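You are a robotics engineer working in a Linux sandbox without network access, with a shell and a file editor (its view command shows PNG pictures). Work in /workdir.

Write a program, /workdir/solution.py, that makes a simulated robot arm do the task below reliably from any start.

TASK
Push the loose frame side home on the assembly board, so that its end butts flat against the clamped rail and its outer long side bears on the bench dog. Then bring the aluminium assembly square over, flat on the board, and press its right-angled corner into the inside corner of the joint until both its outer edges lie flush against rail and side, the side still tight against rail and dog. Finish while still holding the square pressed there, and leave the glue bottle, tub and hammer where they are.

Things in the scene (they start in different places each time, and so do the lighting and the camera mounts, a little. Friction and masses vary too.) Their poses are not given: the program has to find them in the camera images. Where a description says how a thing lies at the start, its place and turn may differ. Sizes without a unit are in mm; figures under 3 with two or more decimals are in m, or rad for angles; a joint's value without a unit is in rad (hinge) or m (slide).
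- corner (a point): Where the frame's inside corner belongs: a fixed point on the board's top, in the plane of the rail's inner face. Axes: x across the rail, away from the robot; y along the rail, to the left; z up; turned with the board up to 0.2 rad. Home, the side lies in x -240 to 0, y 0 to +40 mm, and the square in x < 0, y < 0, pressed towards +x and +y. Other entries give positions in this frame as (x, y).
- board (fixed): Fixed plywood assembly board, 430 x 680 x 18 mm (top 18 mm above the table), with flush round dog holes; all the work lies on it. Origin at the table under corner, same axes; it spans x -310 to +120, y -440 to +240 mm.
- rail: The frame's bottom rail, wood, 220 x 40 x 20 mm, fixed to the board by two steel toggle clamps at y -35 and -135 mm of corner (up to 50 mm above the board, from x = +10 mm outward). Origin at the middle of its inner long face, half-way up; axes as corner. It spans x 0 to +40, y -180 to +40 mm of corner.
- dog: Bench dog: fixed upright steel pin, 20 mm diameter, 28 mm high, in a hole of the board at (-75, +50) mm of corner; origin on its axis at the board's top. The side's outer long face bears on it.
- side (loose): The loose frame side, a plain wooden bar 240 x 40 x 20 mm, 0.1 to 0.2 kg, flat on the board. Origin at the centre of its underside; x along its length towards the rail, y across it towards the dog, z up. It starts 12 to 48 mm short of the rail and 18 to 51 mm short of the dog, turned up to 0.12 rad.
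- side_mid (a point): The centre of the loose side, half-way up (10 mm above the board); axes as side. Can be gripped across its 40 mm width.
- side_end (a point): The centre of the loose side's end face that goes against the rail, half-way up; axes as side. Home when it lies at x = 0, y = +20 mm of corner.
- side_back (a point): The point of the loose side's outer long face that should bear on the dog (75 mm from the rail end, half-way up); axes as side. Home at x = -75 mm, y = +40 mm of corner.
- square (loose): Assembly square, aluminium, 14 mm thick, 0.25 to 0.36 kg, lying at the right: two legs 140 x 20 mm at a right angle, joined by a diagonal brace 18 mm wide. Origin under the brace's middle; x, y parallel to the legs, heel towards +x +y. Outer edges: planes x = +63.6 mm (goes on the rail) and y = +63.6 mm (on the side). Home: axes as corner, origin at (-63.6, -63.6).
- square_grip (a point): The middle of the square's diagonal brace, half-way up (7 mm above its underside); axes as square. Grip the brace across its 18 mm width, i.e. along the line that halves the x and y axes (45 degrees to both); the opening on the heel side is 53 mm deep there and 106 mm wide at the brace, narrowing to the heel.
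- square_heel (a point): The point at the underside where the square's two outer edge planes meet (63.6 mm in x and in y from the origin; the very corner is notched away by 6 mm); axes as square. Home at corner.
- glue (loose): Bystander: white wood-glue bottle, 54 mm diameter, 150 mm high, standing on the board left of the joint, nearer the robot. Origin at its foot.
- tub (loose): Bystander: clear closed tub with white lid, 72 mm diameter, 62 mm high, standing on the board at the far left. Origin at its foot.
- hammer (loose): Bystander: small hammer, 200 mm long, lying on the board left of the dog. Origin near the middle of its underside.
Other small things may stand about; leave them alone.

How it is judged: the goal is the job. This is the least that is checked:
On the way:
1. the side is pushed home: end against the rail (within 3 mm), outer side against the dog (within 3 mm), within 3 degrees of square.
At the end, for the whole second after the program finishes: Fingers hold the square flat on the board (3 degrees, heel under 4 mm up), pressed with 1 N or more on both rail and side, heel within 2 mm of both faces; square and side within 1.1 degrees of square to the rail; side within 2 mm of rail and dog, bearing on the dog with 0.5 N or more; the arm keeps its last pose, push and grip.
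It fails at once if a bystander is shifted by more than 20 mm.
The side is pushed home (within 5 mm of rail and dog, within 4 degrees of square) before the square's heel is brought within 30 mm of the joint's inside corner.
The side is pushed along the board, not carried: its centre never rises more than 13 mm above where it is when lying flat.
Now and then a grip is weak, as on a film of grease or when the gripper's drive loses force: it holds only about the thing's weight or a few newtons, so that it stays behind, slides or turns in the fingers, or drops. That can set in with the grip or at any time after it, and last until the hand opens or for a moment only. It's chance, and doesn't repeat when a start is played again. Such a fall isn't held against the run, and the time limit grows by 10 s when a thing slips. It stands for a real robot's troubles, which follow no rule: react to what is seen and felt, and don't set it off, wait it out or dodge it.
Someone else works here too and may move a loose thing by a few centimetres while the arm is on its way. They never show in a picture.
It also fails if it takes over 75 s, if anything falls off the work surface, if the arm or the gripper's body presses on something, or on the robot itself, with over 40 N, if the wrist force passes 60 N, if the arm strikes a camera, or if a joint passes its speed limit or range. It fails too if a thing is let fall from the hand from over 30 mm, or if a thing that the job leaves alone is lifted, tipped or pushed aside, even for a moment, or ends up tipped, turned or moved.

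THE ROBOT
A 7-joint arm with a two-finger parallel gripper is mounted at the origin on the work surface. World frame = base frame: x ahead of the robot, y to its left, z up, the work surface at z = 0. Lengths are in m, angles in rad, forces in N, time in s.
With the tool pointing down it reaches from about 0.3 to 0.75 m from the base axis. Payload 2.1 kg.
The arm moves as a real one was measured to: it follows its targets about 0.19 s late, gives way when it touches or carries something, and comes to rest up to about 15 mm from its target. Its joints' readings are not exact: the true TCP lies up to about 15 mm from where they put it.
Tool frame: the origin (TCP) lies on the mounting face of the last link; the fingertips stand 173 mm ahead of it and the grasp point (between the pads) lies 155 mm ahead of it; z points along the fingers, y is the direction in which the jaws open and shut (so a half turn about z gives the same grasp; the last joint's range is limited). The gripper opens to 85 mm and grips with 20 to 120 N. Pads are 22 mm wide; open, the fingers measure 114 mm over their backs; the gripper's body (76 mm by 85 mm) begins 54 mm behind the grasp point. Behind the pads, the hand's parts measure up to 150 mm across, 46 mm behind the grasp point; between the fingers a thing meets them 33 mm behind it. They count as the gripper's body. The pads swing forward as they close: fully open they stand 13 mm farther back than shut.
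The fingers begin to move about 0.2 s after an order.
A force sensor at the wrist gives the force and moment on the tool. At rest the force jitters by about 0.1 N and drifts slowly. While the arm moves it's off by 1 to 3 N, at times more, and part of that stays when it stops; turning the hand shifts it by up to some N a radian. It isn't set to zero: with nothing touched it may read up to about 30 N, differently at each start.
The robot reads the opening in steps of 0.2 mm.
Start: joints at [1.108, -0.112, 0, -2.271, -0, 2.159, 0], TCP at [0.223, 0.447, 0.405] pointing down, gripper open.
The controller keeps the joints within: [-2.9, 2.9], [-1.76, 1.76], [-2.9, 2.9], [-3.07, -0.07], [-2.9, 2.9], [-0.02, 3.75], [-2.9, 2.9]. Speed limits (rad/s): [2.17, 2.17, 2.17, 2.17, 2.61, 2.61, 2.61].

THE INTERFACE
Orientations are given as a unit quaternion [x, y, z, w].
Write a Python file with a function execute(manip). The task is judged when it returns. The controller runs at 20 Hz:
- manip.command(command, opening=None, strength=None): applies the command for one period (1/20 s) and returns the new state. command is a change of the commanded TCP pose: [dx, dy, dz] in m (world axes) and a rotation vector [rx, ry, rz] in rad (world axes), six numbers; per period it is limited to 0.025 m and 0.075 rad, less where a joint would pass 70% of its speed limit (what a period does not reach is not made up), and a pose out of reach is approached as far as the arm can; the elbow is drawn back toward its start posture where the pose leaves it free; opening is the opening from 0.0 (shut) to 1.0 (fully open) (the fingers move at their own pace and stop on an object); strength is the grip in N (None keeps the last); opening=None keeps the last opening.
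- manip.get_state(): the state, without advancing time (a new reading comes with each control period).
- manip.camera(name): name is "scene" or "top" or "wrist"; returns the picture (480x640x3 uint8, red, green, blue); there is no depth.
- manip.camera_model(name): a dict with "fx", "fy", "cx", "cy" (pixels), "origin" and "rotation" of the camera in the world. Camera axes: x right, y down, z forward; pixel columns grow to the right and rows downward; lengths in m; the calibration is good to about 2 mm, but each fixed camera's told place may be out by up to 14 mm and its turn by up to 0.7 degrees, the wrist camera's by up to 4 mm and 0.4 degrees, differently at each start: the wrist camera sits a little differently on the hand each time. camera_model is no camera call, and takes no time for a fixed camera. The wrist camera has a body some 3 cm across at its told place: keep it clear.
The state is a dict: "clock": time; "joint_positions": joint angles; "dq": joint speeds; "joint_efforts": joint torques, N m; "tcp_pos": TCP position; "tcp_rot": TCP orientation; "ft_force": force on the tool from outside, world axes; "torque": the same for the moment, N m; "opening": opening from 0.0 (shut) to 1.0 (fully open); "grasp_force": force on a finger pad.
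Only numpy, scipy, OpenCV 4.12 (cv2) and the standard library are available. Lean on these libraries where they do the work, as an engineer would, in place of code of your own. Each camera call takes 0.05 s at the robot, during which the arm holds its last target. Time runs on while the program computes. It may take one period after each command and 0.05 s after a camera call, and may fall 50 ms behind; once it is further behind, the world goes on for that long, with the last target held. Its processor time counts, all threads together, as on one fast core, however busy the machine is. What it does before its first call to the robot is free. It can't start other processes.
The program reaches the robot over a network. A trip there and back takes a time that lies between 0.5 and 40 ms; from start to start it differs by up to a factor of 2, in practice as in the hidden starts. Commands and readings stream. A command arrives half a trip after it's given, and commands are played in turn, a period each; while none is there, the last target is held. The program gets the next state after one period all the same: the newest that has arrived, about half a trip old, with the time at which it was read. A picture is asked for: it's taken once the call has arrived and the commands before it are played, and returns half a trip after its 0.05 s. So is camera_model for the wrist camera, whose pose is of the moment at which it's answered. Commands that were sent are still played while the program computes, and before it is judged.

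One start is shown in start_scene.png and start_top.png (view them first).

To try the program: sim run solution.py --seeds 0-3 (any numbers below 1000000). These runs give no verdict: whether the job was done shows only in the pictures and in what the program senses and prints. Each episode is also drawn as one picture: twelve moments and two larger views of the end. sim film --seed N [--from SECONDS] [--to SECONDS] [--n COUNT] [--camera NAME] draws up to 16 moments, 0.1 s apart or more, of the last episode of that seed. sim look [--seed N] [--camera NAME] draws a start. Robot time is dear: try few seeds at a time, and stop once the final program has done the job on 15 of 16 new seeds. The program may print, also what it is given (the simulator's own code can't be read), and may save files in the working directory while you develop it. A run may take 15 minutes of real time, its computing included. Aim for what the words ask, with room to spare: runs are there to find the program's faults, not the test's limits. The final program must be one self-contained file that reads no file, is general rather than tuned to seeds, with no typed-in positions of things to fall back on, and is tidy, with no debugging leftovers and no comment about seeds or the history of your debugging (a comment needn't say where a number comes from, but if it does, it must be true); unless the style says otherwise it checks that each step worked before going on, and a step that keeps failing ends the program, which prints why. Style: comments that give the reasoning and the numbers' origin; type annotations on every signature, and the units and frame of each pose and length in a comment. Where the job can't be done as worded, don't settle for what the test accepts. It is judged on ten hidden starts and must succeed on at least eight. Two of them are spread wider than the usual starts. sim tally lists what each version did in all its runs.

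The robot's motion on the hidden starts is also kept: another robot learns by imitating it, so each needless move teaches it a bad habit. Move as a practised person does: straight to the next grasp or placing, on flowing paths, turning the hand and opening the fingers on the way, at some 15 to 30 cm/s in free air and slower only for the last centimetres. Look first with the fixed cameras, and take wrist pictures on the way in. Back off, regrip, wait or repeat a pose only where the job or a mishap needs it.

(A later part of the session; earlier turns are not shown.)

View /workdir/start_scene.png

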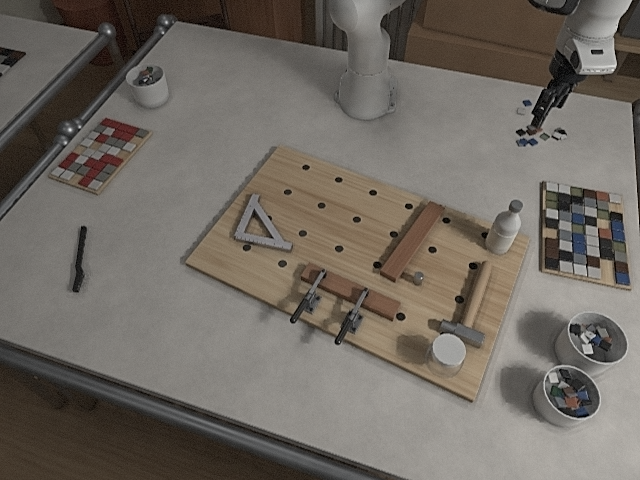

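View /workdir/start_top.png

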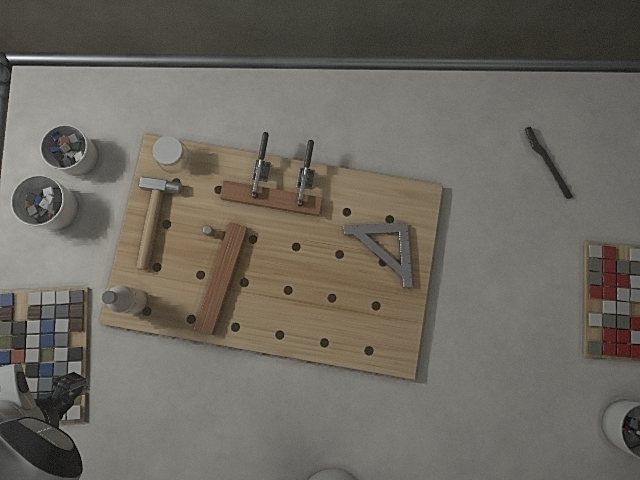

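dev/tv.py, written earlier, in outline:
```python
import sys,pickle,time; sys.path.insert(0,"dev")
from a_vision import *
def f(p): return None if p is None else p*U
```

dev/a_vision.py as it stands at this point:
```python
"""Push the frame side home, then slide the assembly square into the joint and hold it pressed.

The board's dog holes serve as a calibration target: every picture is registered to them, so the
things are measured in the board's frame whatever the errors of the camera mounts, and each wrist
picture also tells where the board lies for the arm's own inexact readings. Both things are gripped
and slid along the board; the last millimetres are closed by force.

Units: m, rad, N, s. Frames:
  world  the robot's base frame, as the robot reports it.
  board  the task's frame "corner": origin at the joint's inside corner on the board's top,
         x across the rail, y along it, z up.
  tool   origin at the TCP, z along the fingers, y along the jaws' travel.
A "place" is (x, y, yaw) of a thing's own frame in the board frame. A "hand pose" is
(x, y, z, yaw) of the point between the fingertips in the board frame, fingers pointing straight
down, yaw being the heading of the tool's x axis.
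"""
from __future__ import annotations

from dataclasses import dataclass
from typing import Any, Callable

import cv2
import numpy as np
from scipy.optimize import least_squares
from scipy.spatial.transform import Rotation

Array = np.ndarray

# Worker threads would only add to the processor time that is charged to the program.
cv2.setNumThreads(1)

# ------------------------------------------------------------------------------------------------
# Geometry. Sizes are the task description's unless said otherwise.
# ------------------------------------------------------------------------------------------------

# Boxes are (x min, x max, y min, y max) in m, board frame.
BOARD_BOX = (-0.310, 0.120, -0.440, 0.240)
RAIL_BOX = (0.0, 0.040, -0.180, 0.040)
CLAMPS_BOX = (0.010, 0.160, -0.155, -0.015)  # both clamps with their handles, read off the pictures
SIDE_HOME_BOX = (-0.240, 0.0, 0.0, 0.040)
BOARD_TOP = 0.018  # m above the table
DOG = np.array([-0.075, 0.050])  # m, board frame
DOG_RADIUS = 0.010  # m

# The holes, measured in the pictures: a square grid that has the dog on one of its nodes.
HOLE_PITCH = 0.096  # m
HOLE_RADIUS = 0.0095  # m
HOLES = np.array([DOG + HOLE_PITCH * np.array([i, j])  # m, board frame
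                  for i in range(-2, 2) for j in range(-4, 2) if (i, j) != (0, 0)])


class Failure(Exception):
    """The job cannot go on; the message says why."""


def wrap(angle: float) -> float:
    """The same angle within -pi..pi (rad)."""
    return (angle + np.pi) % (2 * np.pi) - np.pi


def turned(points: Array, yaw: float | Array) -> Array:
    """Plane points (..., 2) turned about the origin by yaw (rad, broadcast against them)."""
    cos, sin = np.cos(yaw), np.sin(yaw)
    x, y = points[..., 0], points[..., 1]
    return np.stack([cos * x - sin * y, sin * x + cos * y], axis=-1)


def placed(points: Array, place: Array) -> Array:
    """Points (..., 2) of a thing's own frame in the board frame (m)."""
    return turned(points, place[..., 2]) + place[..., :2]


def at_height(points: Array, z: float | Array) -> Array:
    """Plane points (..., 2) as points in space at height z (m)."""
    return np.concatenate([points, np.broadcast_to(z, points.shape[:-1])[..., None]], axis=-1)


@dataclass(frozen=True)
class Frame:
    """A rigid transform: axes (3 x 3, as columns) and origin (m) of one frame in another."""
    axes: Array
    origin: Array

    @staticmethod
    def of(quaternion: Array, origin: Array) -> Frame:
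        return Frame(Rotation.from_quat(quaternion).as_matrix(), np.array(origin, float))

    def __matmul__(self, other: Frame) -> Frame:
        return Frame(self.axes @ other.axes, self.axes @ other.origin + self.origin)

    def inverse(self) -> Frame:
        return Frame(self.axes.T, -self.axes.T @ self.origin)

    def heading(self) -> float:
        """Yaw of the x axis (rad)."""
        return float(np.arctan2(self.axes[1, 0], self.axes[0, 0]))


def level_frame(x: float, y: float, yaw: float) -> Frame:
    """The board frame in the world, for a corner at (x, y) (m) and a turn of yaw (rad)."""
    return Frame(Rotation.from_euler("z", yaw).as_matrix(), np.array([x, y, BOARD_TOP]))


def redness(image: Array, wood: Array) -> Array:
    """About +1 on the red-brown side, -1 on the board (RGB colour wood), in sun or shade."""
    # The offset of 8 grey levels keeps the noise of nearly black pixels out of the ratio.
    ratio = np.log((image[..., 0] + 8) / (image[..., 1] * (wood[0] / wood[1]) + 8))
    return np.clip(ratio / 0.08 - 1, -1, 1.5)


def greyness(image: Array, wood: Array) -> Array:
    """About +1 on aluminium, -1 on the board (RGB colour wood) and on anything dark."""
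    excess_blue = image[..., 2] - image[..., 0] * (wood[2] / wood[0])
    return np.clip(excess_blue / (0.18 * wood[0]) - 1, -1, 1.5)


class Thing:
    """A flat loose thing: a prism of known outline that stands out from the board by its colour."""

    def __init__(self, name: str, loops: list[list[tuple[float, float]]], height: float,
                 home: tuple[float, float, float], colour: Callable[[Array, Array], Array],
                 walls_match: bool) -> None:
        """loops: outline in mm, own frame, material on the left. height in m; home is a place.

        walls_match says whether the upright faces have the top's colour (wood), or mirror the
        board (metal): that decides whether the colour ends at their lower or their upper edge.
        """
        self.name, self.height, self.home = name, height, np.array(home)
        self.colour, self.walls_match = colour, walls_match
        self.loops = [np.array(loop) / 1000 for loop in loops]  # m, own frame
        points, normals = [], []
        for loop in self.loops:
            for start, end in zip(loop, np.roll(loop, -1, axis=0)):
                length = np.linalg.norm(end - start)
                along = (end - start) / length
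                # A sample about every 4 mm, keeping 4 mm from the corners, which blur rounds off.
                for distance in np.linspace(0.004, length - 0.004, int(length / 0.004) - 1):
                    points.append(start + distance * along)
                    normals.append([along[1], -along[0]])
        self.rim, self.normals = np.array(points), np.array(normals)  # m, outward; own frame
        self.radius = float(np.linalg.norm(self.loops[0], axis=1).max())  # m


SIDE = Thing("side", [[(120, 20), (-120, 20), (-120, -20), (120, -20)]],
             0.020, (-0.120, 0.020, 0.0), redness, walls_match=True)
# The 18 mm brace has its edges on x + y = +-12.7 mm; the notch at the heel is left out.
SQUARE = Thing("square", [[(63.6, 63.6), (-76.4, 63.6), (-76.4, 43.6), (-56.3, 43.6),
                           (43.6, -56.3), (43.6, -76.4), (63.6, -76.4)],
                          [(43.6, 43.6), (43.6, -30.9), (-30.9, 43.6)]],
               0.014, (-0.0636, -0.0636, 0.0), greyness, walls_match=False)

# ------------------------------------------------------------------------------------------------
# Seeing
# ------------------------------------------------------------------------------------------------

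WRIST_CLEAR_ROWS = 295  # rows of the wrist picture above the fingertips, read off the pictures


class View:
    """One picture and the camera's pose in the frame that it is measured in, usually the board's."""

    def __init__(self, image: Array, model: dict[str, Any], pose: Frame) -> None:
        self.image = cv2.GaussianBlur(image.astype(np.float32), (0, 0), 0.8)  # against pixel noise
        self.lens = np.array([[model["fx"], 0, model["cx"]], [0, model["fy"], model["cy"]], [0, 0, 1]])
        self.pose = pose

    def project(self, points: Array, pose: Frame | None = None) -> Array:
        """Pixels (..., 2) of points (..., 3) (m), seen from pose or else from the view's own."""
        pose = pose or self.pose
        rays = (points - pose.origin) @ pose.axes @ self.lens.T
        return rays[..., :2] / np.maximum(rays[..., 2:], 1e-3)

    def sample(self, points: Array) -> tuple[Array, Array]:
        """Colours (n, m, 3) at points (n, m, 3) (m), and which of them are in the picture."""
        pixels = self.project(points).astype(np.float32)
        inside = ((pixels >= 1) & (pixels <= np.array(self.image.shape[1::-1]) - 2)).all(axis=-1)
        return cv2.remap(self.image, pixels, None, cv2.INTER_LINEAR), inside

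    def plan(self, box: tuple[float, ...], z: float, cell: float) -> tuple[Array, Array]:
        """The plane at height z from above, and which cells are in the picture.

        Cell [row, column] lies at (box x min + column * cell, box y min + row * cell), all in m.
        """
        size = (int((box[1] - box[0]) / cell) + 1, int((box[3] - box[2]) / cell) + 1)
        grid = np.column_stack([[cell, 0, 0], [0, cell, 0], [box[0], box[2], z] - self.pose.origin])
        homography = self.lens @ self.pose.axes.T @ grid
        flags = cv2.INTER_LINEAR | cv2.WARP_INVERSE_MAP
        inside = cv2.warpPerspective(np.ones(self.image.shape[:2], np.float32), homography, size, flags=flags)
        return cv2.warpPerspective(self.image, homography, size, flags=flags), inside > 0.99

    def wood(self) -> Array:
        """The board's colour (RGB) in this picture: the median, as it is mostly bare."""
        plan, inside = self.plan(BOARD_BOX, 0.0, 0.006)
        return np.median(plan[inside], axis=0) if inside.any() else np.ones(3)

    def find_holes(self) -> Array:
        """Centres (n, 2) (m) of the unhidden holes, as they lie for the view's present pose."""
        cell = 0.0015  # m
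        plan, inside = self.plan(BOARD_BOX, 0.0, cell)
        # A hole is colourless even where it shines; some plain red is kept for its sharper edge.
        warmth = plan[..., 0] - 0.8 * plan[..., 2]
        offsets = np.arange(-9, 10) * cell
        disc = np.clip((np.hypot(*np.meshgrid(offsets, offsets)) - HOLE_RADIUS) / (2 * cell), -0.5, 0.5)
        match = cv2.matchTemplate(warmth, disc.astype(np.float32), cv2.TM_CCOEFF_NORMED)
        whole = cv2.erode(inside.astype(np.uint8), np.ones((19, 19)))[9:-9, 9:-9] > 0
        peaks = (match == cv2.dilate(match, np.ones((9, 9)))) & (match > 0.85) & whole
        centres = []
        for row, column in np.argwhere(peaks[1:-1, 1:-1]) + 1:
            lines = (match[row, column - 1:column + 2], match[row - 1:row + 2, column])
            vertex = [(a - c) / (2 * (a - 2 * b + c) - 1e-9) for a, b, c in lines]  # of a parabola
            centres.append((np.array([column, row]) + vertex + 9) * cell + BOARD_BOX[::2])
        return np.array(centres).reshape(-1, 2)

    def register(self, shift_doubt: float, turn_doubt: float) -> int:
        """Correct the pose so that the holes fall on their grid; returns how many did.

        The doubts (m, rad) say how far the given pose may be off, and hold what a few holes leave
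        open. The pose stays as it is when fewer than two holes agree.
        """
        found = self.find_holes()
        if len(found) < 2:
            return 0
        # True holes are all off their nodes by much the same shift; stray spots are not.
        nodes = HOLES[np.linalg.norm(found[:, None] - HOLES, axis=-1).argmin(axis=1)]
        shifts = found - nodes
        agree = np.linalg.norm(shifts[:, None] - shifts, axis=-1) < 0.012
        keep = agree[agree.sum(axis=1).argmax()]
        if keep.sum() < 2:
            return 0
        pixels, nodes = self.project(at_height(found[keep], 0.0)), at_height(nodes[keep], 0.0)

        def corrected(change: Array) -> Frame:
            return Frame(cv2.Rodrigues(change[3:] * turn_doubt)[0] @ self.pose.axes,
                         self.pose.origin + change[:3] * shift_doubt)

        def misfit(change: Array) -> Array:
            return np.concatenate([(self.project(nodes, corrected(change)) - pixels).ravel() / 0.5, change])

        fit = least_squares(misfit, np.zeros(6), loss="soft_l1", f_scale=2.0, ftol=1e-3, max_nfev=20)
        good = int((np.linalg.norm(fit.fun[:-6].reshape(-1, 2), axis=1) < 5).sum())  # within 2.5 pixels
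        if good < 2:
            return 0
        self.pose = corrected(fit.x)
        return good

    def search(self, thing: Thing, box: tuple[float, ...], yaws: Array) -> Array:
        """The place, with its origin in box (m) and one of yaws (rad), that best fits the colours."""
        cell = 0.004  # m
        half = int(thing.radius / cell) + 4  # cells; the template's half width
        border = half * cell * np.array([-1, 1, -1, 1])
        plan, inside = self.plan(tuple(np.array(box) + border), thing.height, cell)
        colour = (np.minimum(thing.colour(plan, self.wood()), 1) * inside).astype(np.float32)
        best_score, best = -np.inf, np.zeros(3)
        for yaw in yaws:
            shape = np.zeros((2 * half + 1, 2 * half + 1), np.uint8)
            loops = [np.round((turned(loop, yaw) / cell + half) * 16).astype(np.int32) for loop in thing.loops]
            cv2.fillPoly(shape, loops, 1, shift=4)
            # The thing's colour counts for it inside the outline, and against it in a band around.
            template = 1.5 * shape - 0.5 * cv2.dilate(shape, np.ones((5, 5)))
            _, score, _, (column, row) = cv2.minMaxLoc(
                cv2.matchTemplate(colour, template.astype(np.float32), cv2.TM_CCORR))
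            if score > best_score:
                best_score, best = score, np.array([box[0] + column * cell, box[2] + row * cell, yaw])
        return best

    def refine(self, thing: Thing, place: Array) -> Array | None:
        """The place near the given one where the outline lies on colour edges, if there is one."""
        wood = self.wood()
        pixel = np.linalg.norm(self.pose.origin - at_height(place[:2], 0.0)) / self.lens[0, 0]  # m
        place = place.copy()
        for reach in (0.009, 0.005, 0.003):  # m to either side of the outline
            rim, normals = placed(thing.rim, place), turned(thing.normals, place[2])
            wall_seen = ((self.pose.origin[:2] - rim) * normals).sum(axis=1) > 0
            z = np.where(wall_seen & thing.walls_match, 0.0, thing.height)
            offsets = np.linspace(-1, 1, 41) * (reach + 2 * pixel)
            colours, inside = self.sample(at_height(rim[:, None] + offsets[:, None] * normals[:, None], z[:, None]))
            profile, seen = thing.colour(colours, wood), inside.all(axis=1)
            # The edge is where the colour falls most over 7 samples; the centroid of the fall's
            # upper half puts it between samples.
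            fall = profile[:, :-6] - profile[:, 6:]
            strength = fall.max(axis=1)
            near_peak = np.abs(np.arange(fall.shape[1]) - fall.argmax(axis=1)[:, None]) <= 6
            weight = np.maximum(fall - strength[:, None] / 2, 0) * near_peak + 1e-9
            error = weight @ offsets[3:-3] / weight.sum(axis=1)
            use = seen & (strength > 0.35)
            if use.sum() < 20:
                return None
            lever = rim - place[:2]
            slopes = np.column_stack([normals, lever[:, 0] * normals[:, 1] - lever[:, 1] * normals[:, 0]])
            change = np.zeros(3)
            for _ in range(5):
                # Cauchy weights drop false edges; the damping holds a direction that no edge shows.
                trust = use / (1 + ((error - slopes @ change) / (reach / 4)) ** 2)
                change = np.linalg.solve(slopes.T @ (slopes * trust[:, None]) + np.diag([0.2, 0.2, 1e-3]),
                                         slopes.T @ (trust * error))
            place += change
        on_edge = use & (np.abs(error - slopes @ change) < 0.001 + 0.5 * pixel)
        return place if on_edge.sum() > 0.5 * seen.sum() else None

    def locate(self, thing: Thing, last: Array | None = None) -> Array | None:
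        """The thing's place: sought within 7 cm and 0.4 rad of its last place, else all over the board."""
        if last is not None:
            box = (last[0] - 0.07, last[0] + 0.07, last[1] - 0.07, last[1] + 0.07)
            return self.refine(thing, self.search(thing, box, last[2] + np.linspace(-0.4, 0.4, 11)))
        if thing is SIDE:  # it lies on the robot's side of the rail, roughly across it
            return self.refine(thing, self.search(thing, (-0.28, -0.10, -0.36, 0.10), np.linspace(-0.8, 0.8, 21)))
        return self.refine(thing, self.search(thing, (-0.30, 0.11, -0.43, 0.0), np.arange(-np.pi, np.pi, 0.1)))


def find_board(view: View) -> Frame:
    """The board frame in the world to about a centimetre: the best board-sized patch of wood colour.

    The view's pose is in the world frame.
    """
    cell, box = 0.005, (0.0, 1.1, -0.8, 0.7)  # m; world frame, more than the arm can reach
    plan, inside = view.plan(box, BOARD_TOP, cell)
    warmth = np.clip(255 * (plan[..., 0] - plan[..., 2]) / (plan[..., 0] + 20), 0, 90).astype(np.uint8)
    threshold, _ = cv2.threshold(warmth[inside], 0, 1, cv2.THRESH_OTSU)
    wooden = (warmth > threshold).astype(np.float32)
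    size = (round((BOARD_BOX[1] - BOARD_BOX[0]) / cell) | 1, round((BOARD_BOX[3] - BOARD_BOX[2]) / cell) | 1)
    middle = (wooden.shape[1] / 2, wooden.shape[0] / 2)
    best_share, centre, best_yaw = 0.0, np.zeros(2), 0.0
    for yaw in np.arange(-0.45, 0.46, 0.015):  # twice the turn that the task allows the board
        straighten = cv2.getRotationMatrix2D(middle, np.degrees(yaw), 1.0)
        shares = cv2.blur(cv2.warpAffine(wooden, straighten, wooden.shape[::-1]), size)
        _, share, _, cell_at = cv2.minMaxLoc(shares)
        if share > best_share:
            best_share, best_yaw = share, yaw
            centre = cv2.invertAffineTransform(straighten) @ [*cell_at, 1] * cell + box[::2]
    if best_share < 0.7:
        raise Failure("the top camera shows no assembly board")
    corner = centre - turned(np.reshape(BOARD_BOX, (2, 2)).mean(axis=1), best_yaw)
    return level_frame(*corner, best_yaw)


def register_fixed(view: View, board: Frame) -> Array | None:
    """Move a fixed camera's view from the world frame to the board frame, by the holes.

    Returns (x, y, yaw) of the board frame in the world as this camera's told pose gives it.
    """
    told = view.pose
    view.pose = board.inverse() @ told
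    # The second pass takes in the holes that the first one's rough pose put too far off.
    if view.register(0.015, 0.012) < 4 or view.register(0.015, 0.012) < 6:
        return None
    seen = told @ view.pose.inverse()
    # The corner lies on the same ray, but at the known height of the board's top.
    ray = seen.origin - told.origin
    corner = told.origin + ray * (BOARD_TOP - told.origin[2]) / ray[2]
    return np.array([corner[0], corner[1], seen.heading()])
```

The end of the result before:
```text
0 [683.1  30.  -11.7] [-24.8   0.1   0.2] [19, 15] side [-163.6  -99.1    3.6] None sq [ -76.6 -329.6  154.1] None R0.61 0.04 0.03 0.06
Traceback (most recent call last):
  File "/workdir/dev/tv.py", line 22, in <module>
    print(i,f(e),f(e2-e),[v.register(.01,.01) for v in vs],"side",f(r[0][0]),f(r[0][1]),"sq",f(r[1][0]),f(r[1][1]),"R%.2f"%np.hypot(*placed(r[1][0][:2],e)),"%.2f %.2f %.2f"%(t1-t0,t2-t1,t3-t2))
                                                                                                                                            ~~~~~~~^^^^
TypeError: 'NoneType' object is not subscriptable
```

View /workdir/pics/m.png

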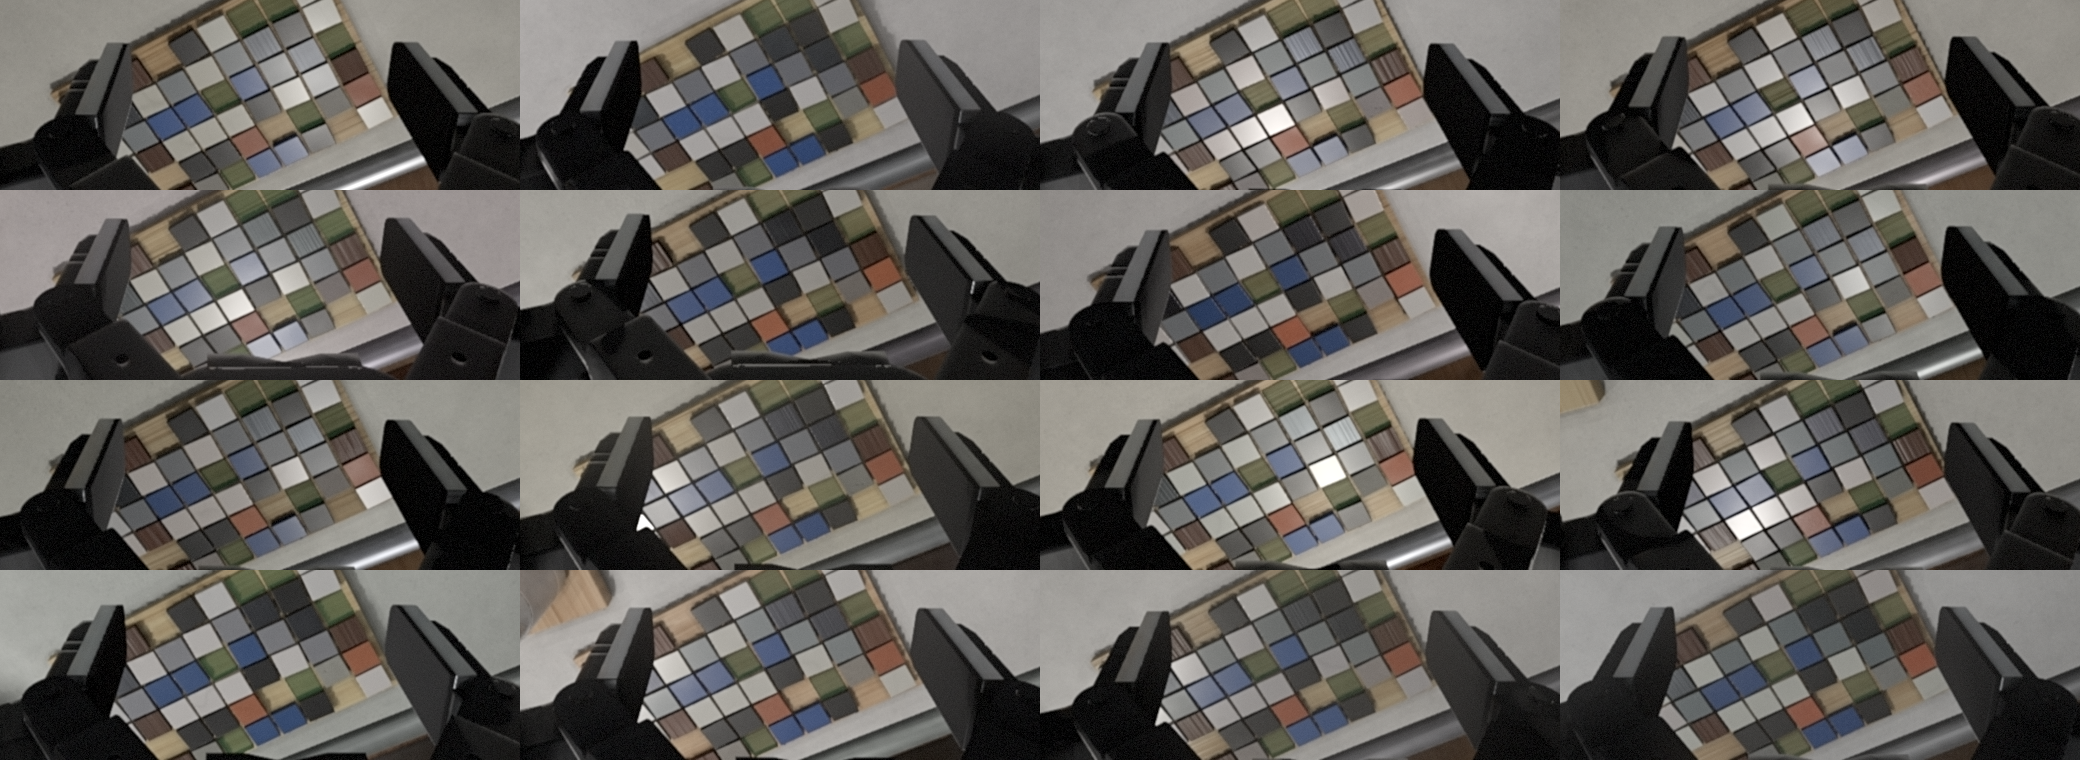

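```bash
cd /workdir; cat > dev/cm.py <<'E'
import sys; sys.path.insert(0,"dev")
from tv import *
rows=[]
for i in (0,1,6,13):
    d=pickle.load(open(f"data/s{i}.pkl","rb"))
    vs=[View(*d[n],Frame.of(d[n][1]["rotation"],d[n][1]["origin"])) for n in("top","scene")]
    b=find_board(vs[0]); e=register_fixed(vs[0],b); e2=register_fixed(vs[1],level_frame(*e))
    r=[]
    for v in vs:
        p,_=v.plan((-.33,.14,-.46,.1),.017,.0015); w=v.wood()
        r+= [p]+[np.dstack([(c(p,w)+1)*100]*3) for c in (redness,greyness)]
        print(i,w,f(v.search(SQUARE, (-0.30, 0.11, -0.43, 0.0), np.arange(-np.pi, np.pi, 0.1))))
    rows.append(np.hstack(r))
cv2.imwrite("pics/m.png",np.vstack(rows)[...,::-1].clip(0,255).astype("u1"))
E
python3 dev/cm.py
```

View /workdir/pics/m.png

```text
0 [124.8 110.9  86.7] [ -76.  -330.   152.3]
0 [118.3 107.   89. ] [ -76.  -330.   152.3]
1 [121.7 111.9  85.3] [ 108.  -430.  -111.3]
1 [130.6 119.1  95.7] [-300.  -430.   163.8]
6 [94.2 82.7 65.6] [-200.  -218.   135.1]
6 [102.3  89.9  74.5] [-300.  -430.   163.8]
13 [118.7 104.4  85.4] [-104.  -294.   175.2]
13 [125.8 111.5  93.6] [-104.  -294.   175.2]
```

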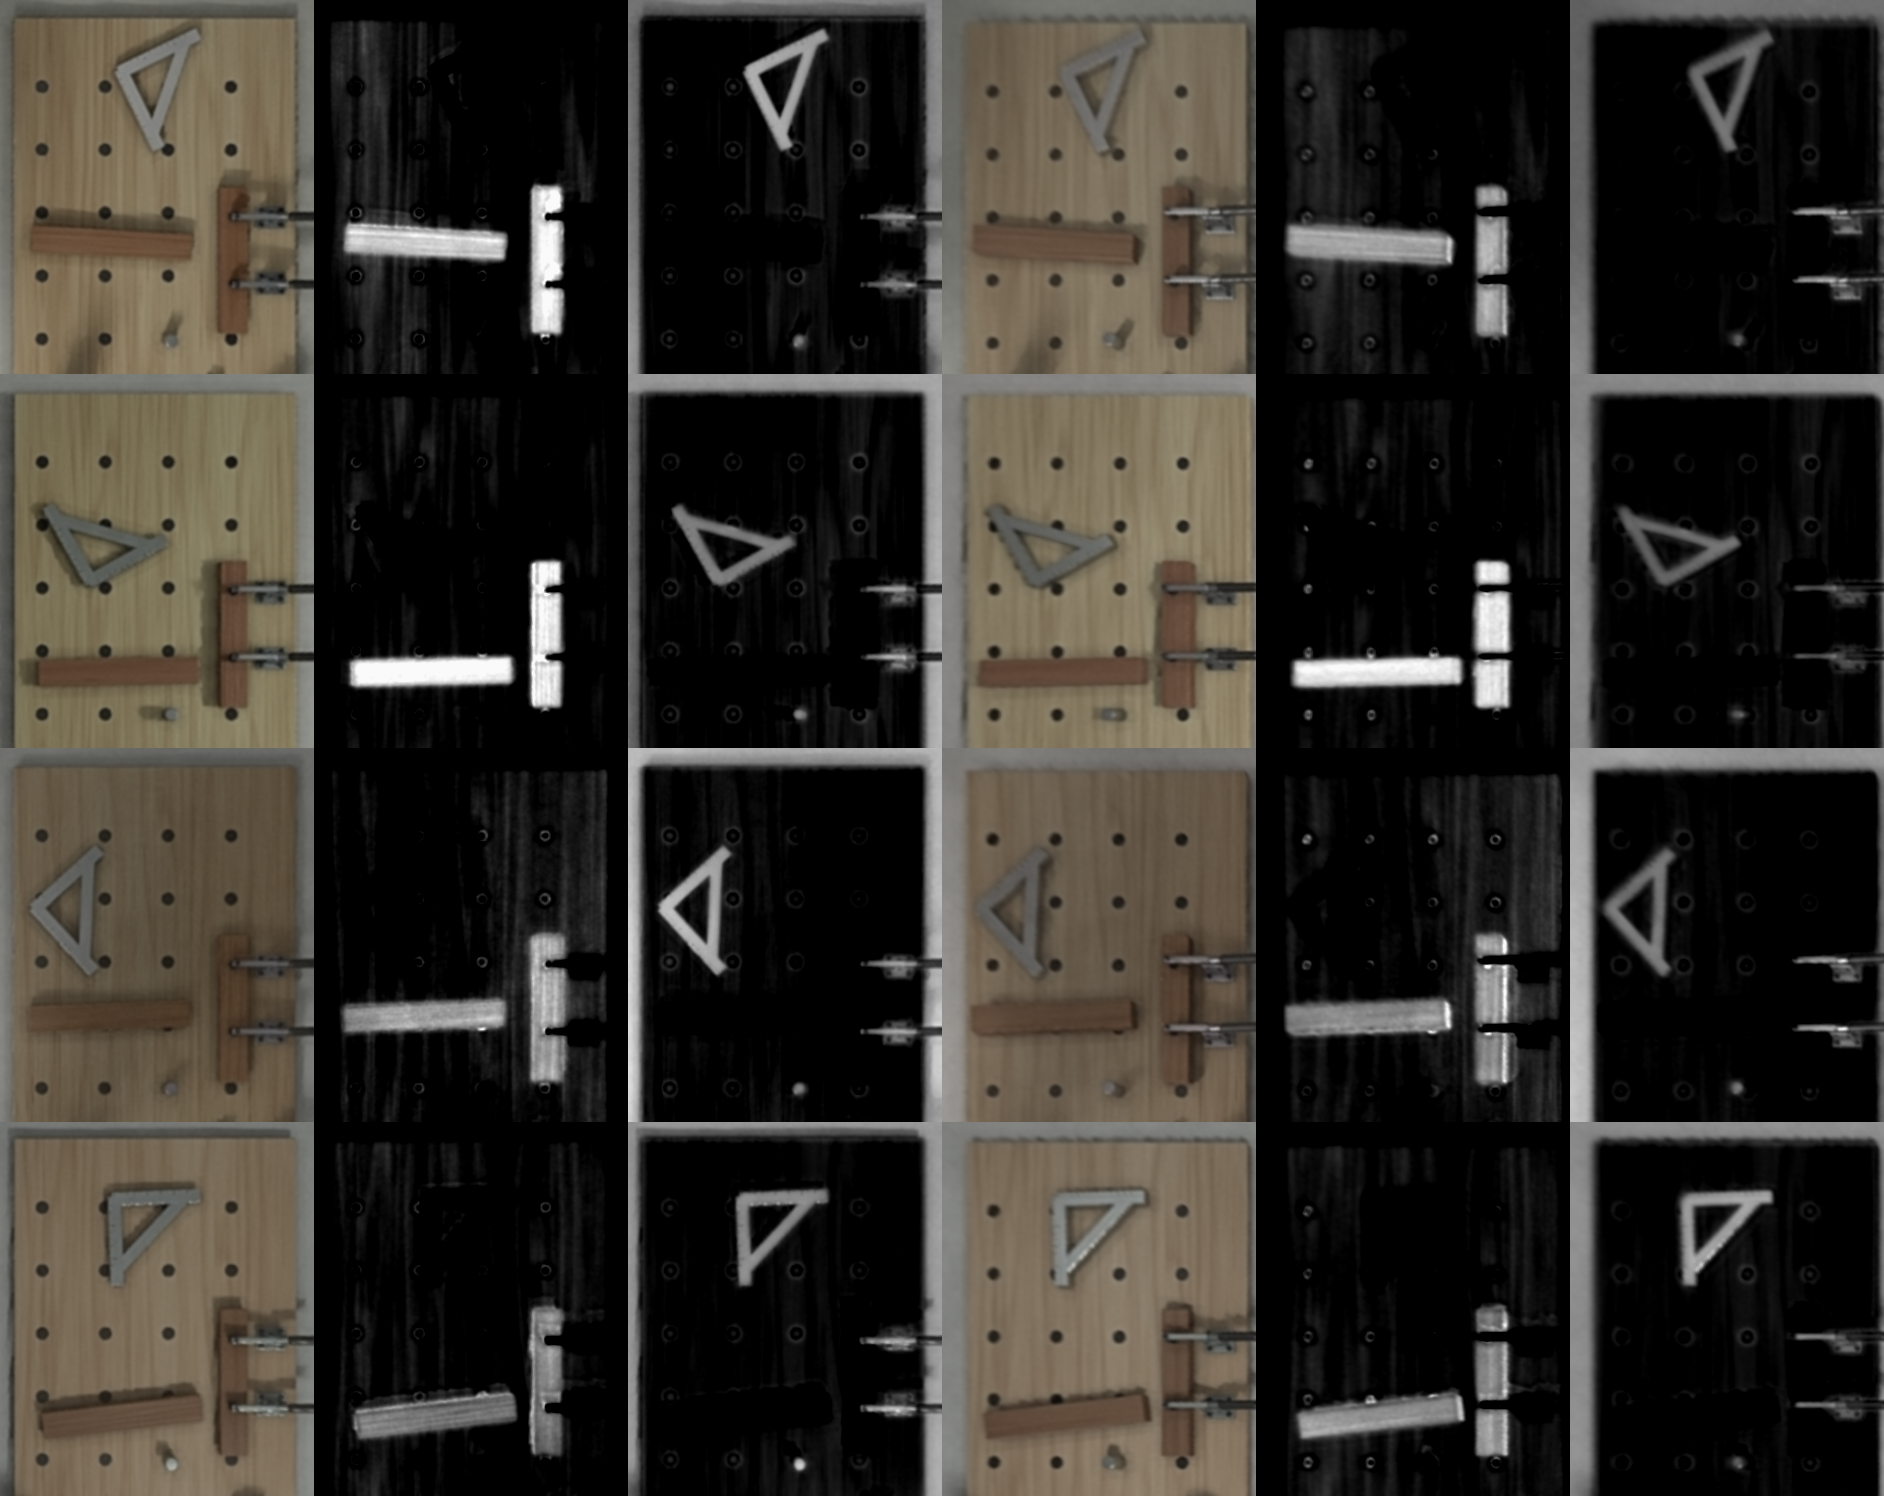

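```bash
cd /workdir; python3 - <<'E'
s=open("dev/a_vision.py").read()
s=s.replace("excess_blue / (0.18 * wood[0]) - 1, -1, 1.5)","excess_blue / (0.12 * wood[0]) - 1, -1, 2)")
s=s.replace("ratio / 0.08 - 1, -1, 1.5)","ratio / 0.07 - 1, -1, 2)")
s=s.replace("""        plan, inside = self.plan(tuple(np.array(box) + border), thing.height, cell)
        colour = (np.minimum(thing.colour(plan, self.wood()), 1) * inside).astype(np.float32)
""","""        area = np.array(box) + border
        plan, inside = self.plan(tuple(area), thing.height, cell)
        colour = np.minimum(thing.colour(plan, self.wood()), 1)
        # The table is as grey as the square, so nothing off the board counts as the thing.
        cells = np.stack(np.indices(inside.shape)[::-1], axis=-1) * cell + area[::2]
        colour[box_distance(cells, BOARD_BOX) > -0.004] = -1
        colour = (colour * inside).astype(np.float32)
""")
s=s.replace('''@dataclass(frozen=True)
class Frame''','''def box_distance(points: Array, box: tuple[float, ...]) -> Array:
    """Distance (m) of plane points (..., 2) from a box; negative inside it."""
    dx = np.maximum(box[0] - points[..., 0], points[..., 0] - box[1])
    dy = np.maximum(box[2] - points[..., 1], points[..., 1] - box[3])
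    return np.hypot(np.maximum(dx, 0), np.maximum(dy, 0)) + np.minimum(np.maximum(dx, dy), 0)


@dataclass(frozen=True)
class Frame''')
s=s.replace("""            offsets = np.linspace(-1, 1, 41) * (reach + 2 * pixel)
""","""            steps = int(2 * reach / pixel) + 8
            offsets = np.arange(-steps, steps + 1) * pixel / 2
""")
s=s.replace("""over 7 samples; the centroid of the fall's
            # upper half puts it between samples.
            fall = profile[:, :-6] - profile[:, 6:]""","""over 4 pixels, the width of its blur; the
            # centroid of the fall's upper half puts it between samples.
            fall = profile[:, :-8] - profile[:, 8:]""").replace("<= 6\n","<= 8\n").replace("offsets[3:-3]","offsets[4:-4]").replace("strength > 0.35","strength > 0.5")
s=s.replace("< 0.001 + 0.5 * pixel","< 0.001 + pixel")
open("dev/a_vision.py","w").write(s)
E
python3 dev/tv.py
```

View /workdir/pics/m.png

```text
0 [683.1  30.  -11.7] [-24.8   0.1   0.2] [19, 15] side [-163.7  -96.1    2.8] [-162.8  -95.8    3.1] sq [ -76.5 -329.6  154. ] [ -75.4 -328.7  154.1] R0.61 0.03 0.03 0.05
1 [613.6  51.4  10.3] [ 21.6 -15.7   0.1] [16, 16] side [-155.   -14.3   -1.2] [-152.8  -14.4   -1.4] sq [-174.2 -223.6   60.4] [-173.1 -223.6   60.8] R0.52 0.03 0.03 0.05
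2 [667.2 -32.8  -9.5] [-14.8  13.8   0.1] [18, 17] side [-169.4  -18.8   -6.1] [-167.7  -18.6   -5.9] sq [ -24.8 -338.4  105.1] [ -23.3 -339.2  105.5] R0.69 0.03 0.03 0.05
3 [641.9 122.    1.9] [2.1 9.1 0.2] [16, 15] side [-159.9  -41.8   -4.3] [-157.7  -44.1   -4. ] sq [-177.5 -315.    -0.9] [-175.6 -315.2   -0.9] R0.51 0.03 0.03 0.05
4 [642.3 114.6 -10.2] [-3.6 -1.2  0.8] [15, 14] side [-164.3  -67.8   -4.6] [-162.9  -67.4   -4.2] sq [ -54.3 -236.1 -156.6] [ -51.8 -235.1 -156.1] R0.56 0.03 0.03 0.06
5 [685.4 -10.3  -5.4] [ 2.9 -6.5  0.8] [16, 15] side [-173.1  -91.3   -6.2] [-167.8  -89.6   -6.1] sq [  -9.6 -284.8 -159.9] [  -8.2 -282.8 -159.9] R0.71 0.03 0.03 0.05
6 [708.2 -25.   -2.5] [10.4  3.5  0.1] [15, 14] side [-166.   -59.    -2.2] [-164.8  -58.    -2.4] sq [-200.9 -217.9  137.6] [-199.1 -217.6  137.6] R0.55 0.03 0.03 0.06
7 [625.9  57.3  -6. ] [-10.6   9.5  -0.7] [15, 14] side [-174.5 -131.2    4.5] [-167.8 -127.8    5.3] sq [ -45.3 -281.9   38.2] [ -43.7 -281.4   38.4] R0.59 0.03 0.03 0.05
8 [587.3 149.5   6.3] [14.2  2.4  0.2] [18, 14] side [-157.8  -71.8   -2.4] [-155.6  -71.5   -1.8] sq [-113.3 -298.4   44.3] [-111.7 -298.1   44.1] R0.53 0.03 0.03 0.05
9 [670.4 165.5   6.1] [-20.7   2.8   0.3] [16, 15] side [-158.3  -14.1    5.7] [-156.   -13.8    5.8] sq [ -91.8 -313.8   33.1] [ -90.7 -314.1   32.8] R0.63 0.03 0.03 0.05
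10 [671.3  11.5  -8.4] [ 4.8 11.7  0. ] [15, 13] side [-176.2 -112.7    4.9] [-171.5 -110.6    4.9] sq [ -35.1 -335.4 -126.9] [ -33.3 -335.  -126.6] R0.67 0.03 0.03 0.05
11 [655.4 168.2 -10.6] [ 7.1 -9.5  0.3] [14, 14] side [-159.1  -62.7   -5.6] [-157.4  -60.3   -5. ] sq [ -85.4 -312.7  134.3] [ -84.2 -311.8  134.3] R0.53 0.03 0.03 0.06
12 [694.9 109.7  -7.7] [ 7.7 -7.1  0.2] [13, 13] side [-175.7  -48.8   -5.1] [-170.8  -48.4   -5.1] sq [ -24.3 -325.1   58.3] [ -22.3 -324.    58.3] R0.66 0.03 0.03 0.05
13 [680.4 238.1  -5.5] [-17.1  -8.7  -0.3] [11, 16] side [-148.2  -19.9   -6.9] [-145.7  -21.4   -6.3] sq [-103.6 -293.7 -182.3] [-102.2 -293.5 -182. ] R0.55 0.03 0.03 0.06
14 [556.9 155.8   8.7] [ 2.8 -2.9 -0.2] [16, 15] side [-145.7  -46.6    2.9] [-142.6  -46.4    3. ] sq [  27.2 -312.5  161.3] [  30.  -311.5  162. ] R0.65 0.03 0.03 0.05
15 [654.   57.8 -10.3] [-1.5 -1.5 -0.7] [13, 13] side [-164.  -141.4   -2.2] [-161.2 -140.8   -1.9] sq [  -5.7 -283.7   98. ] [  -4.8 -282.7   97.3] R0.64 0.03 0.03 0.05
6 [650.5 112.8  20.8] [-0.8 -0.4  0.9] [-158.6  -40.5   -4.1] [-177.1 -315.4   -1. ] 0.013 0.012
7 [644.9 120.5  21.5] [-0.8 -0.4  1.7] [-158.4  -40.5   -4.1] [-177.1 -315.4   -1. ] 0.012 0.011
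3 [643.4 123.7  22.5] [-0.4 -0.8  2.2] [-161.5  -39.5   -4.5] [-177.8 -315.9   -1. ] 0.009 0.011
0 [642.9 126.5  18. ] [-0.  0.  2.] None [-180.  -320.8   -0.7] 0.006 0.009
2 [641.5 124.9  21. ] [-0.   0.   2.1] None None 0.011 0.010
0 [642.9 126.5  18. ] [0. 0. 2.] None None 0.007 0.009
```

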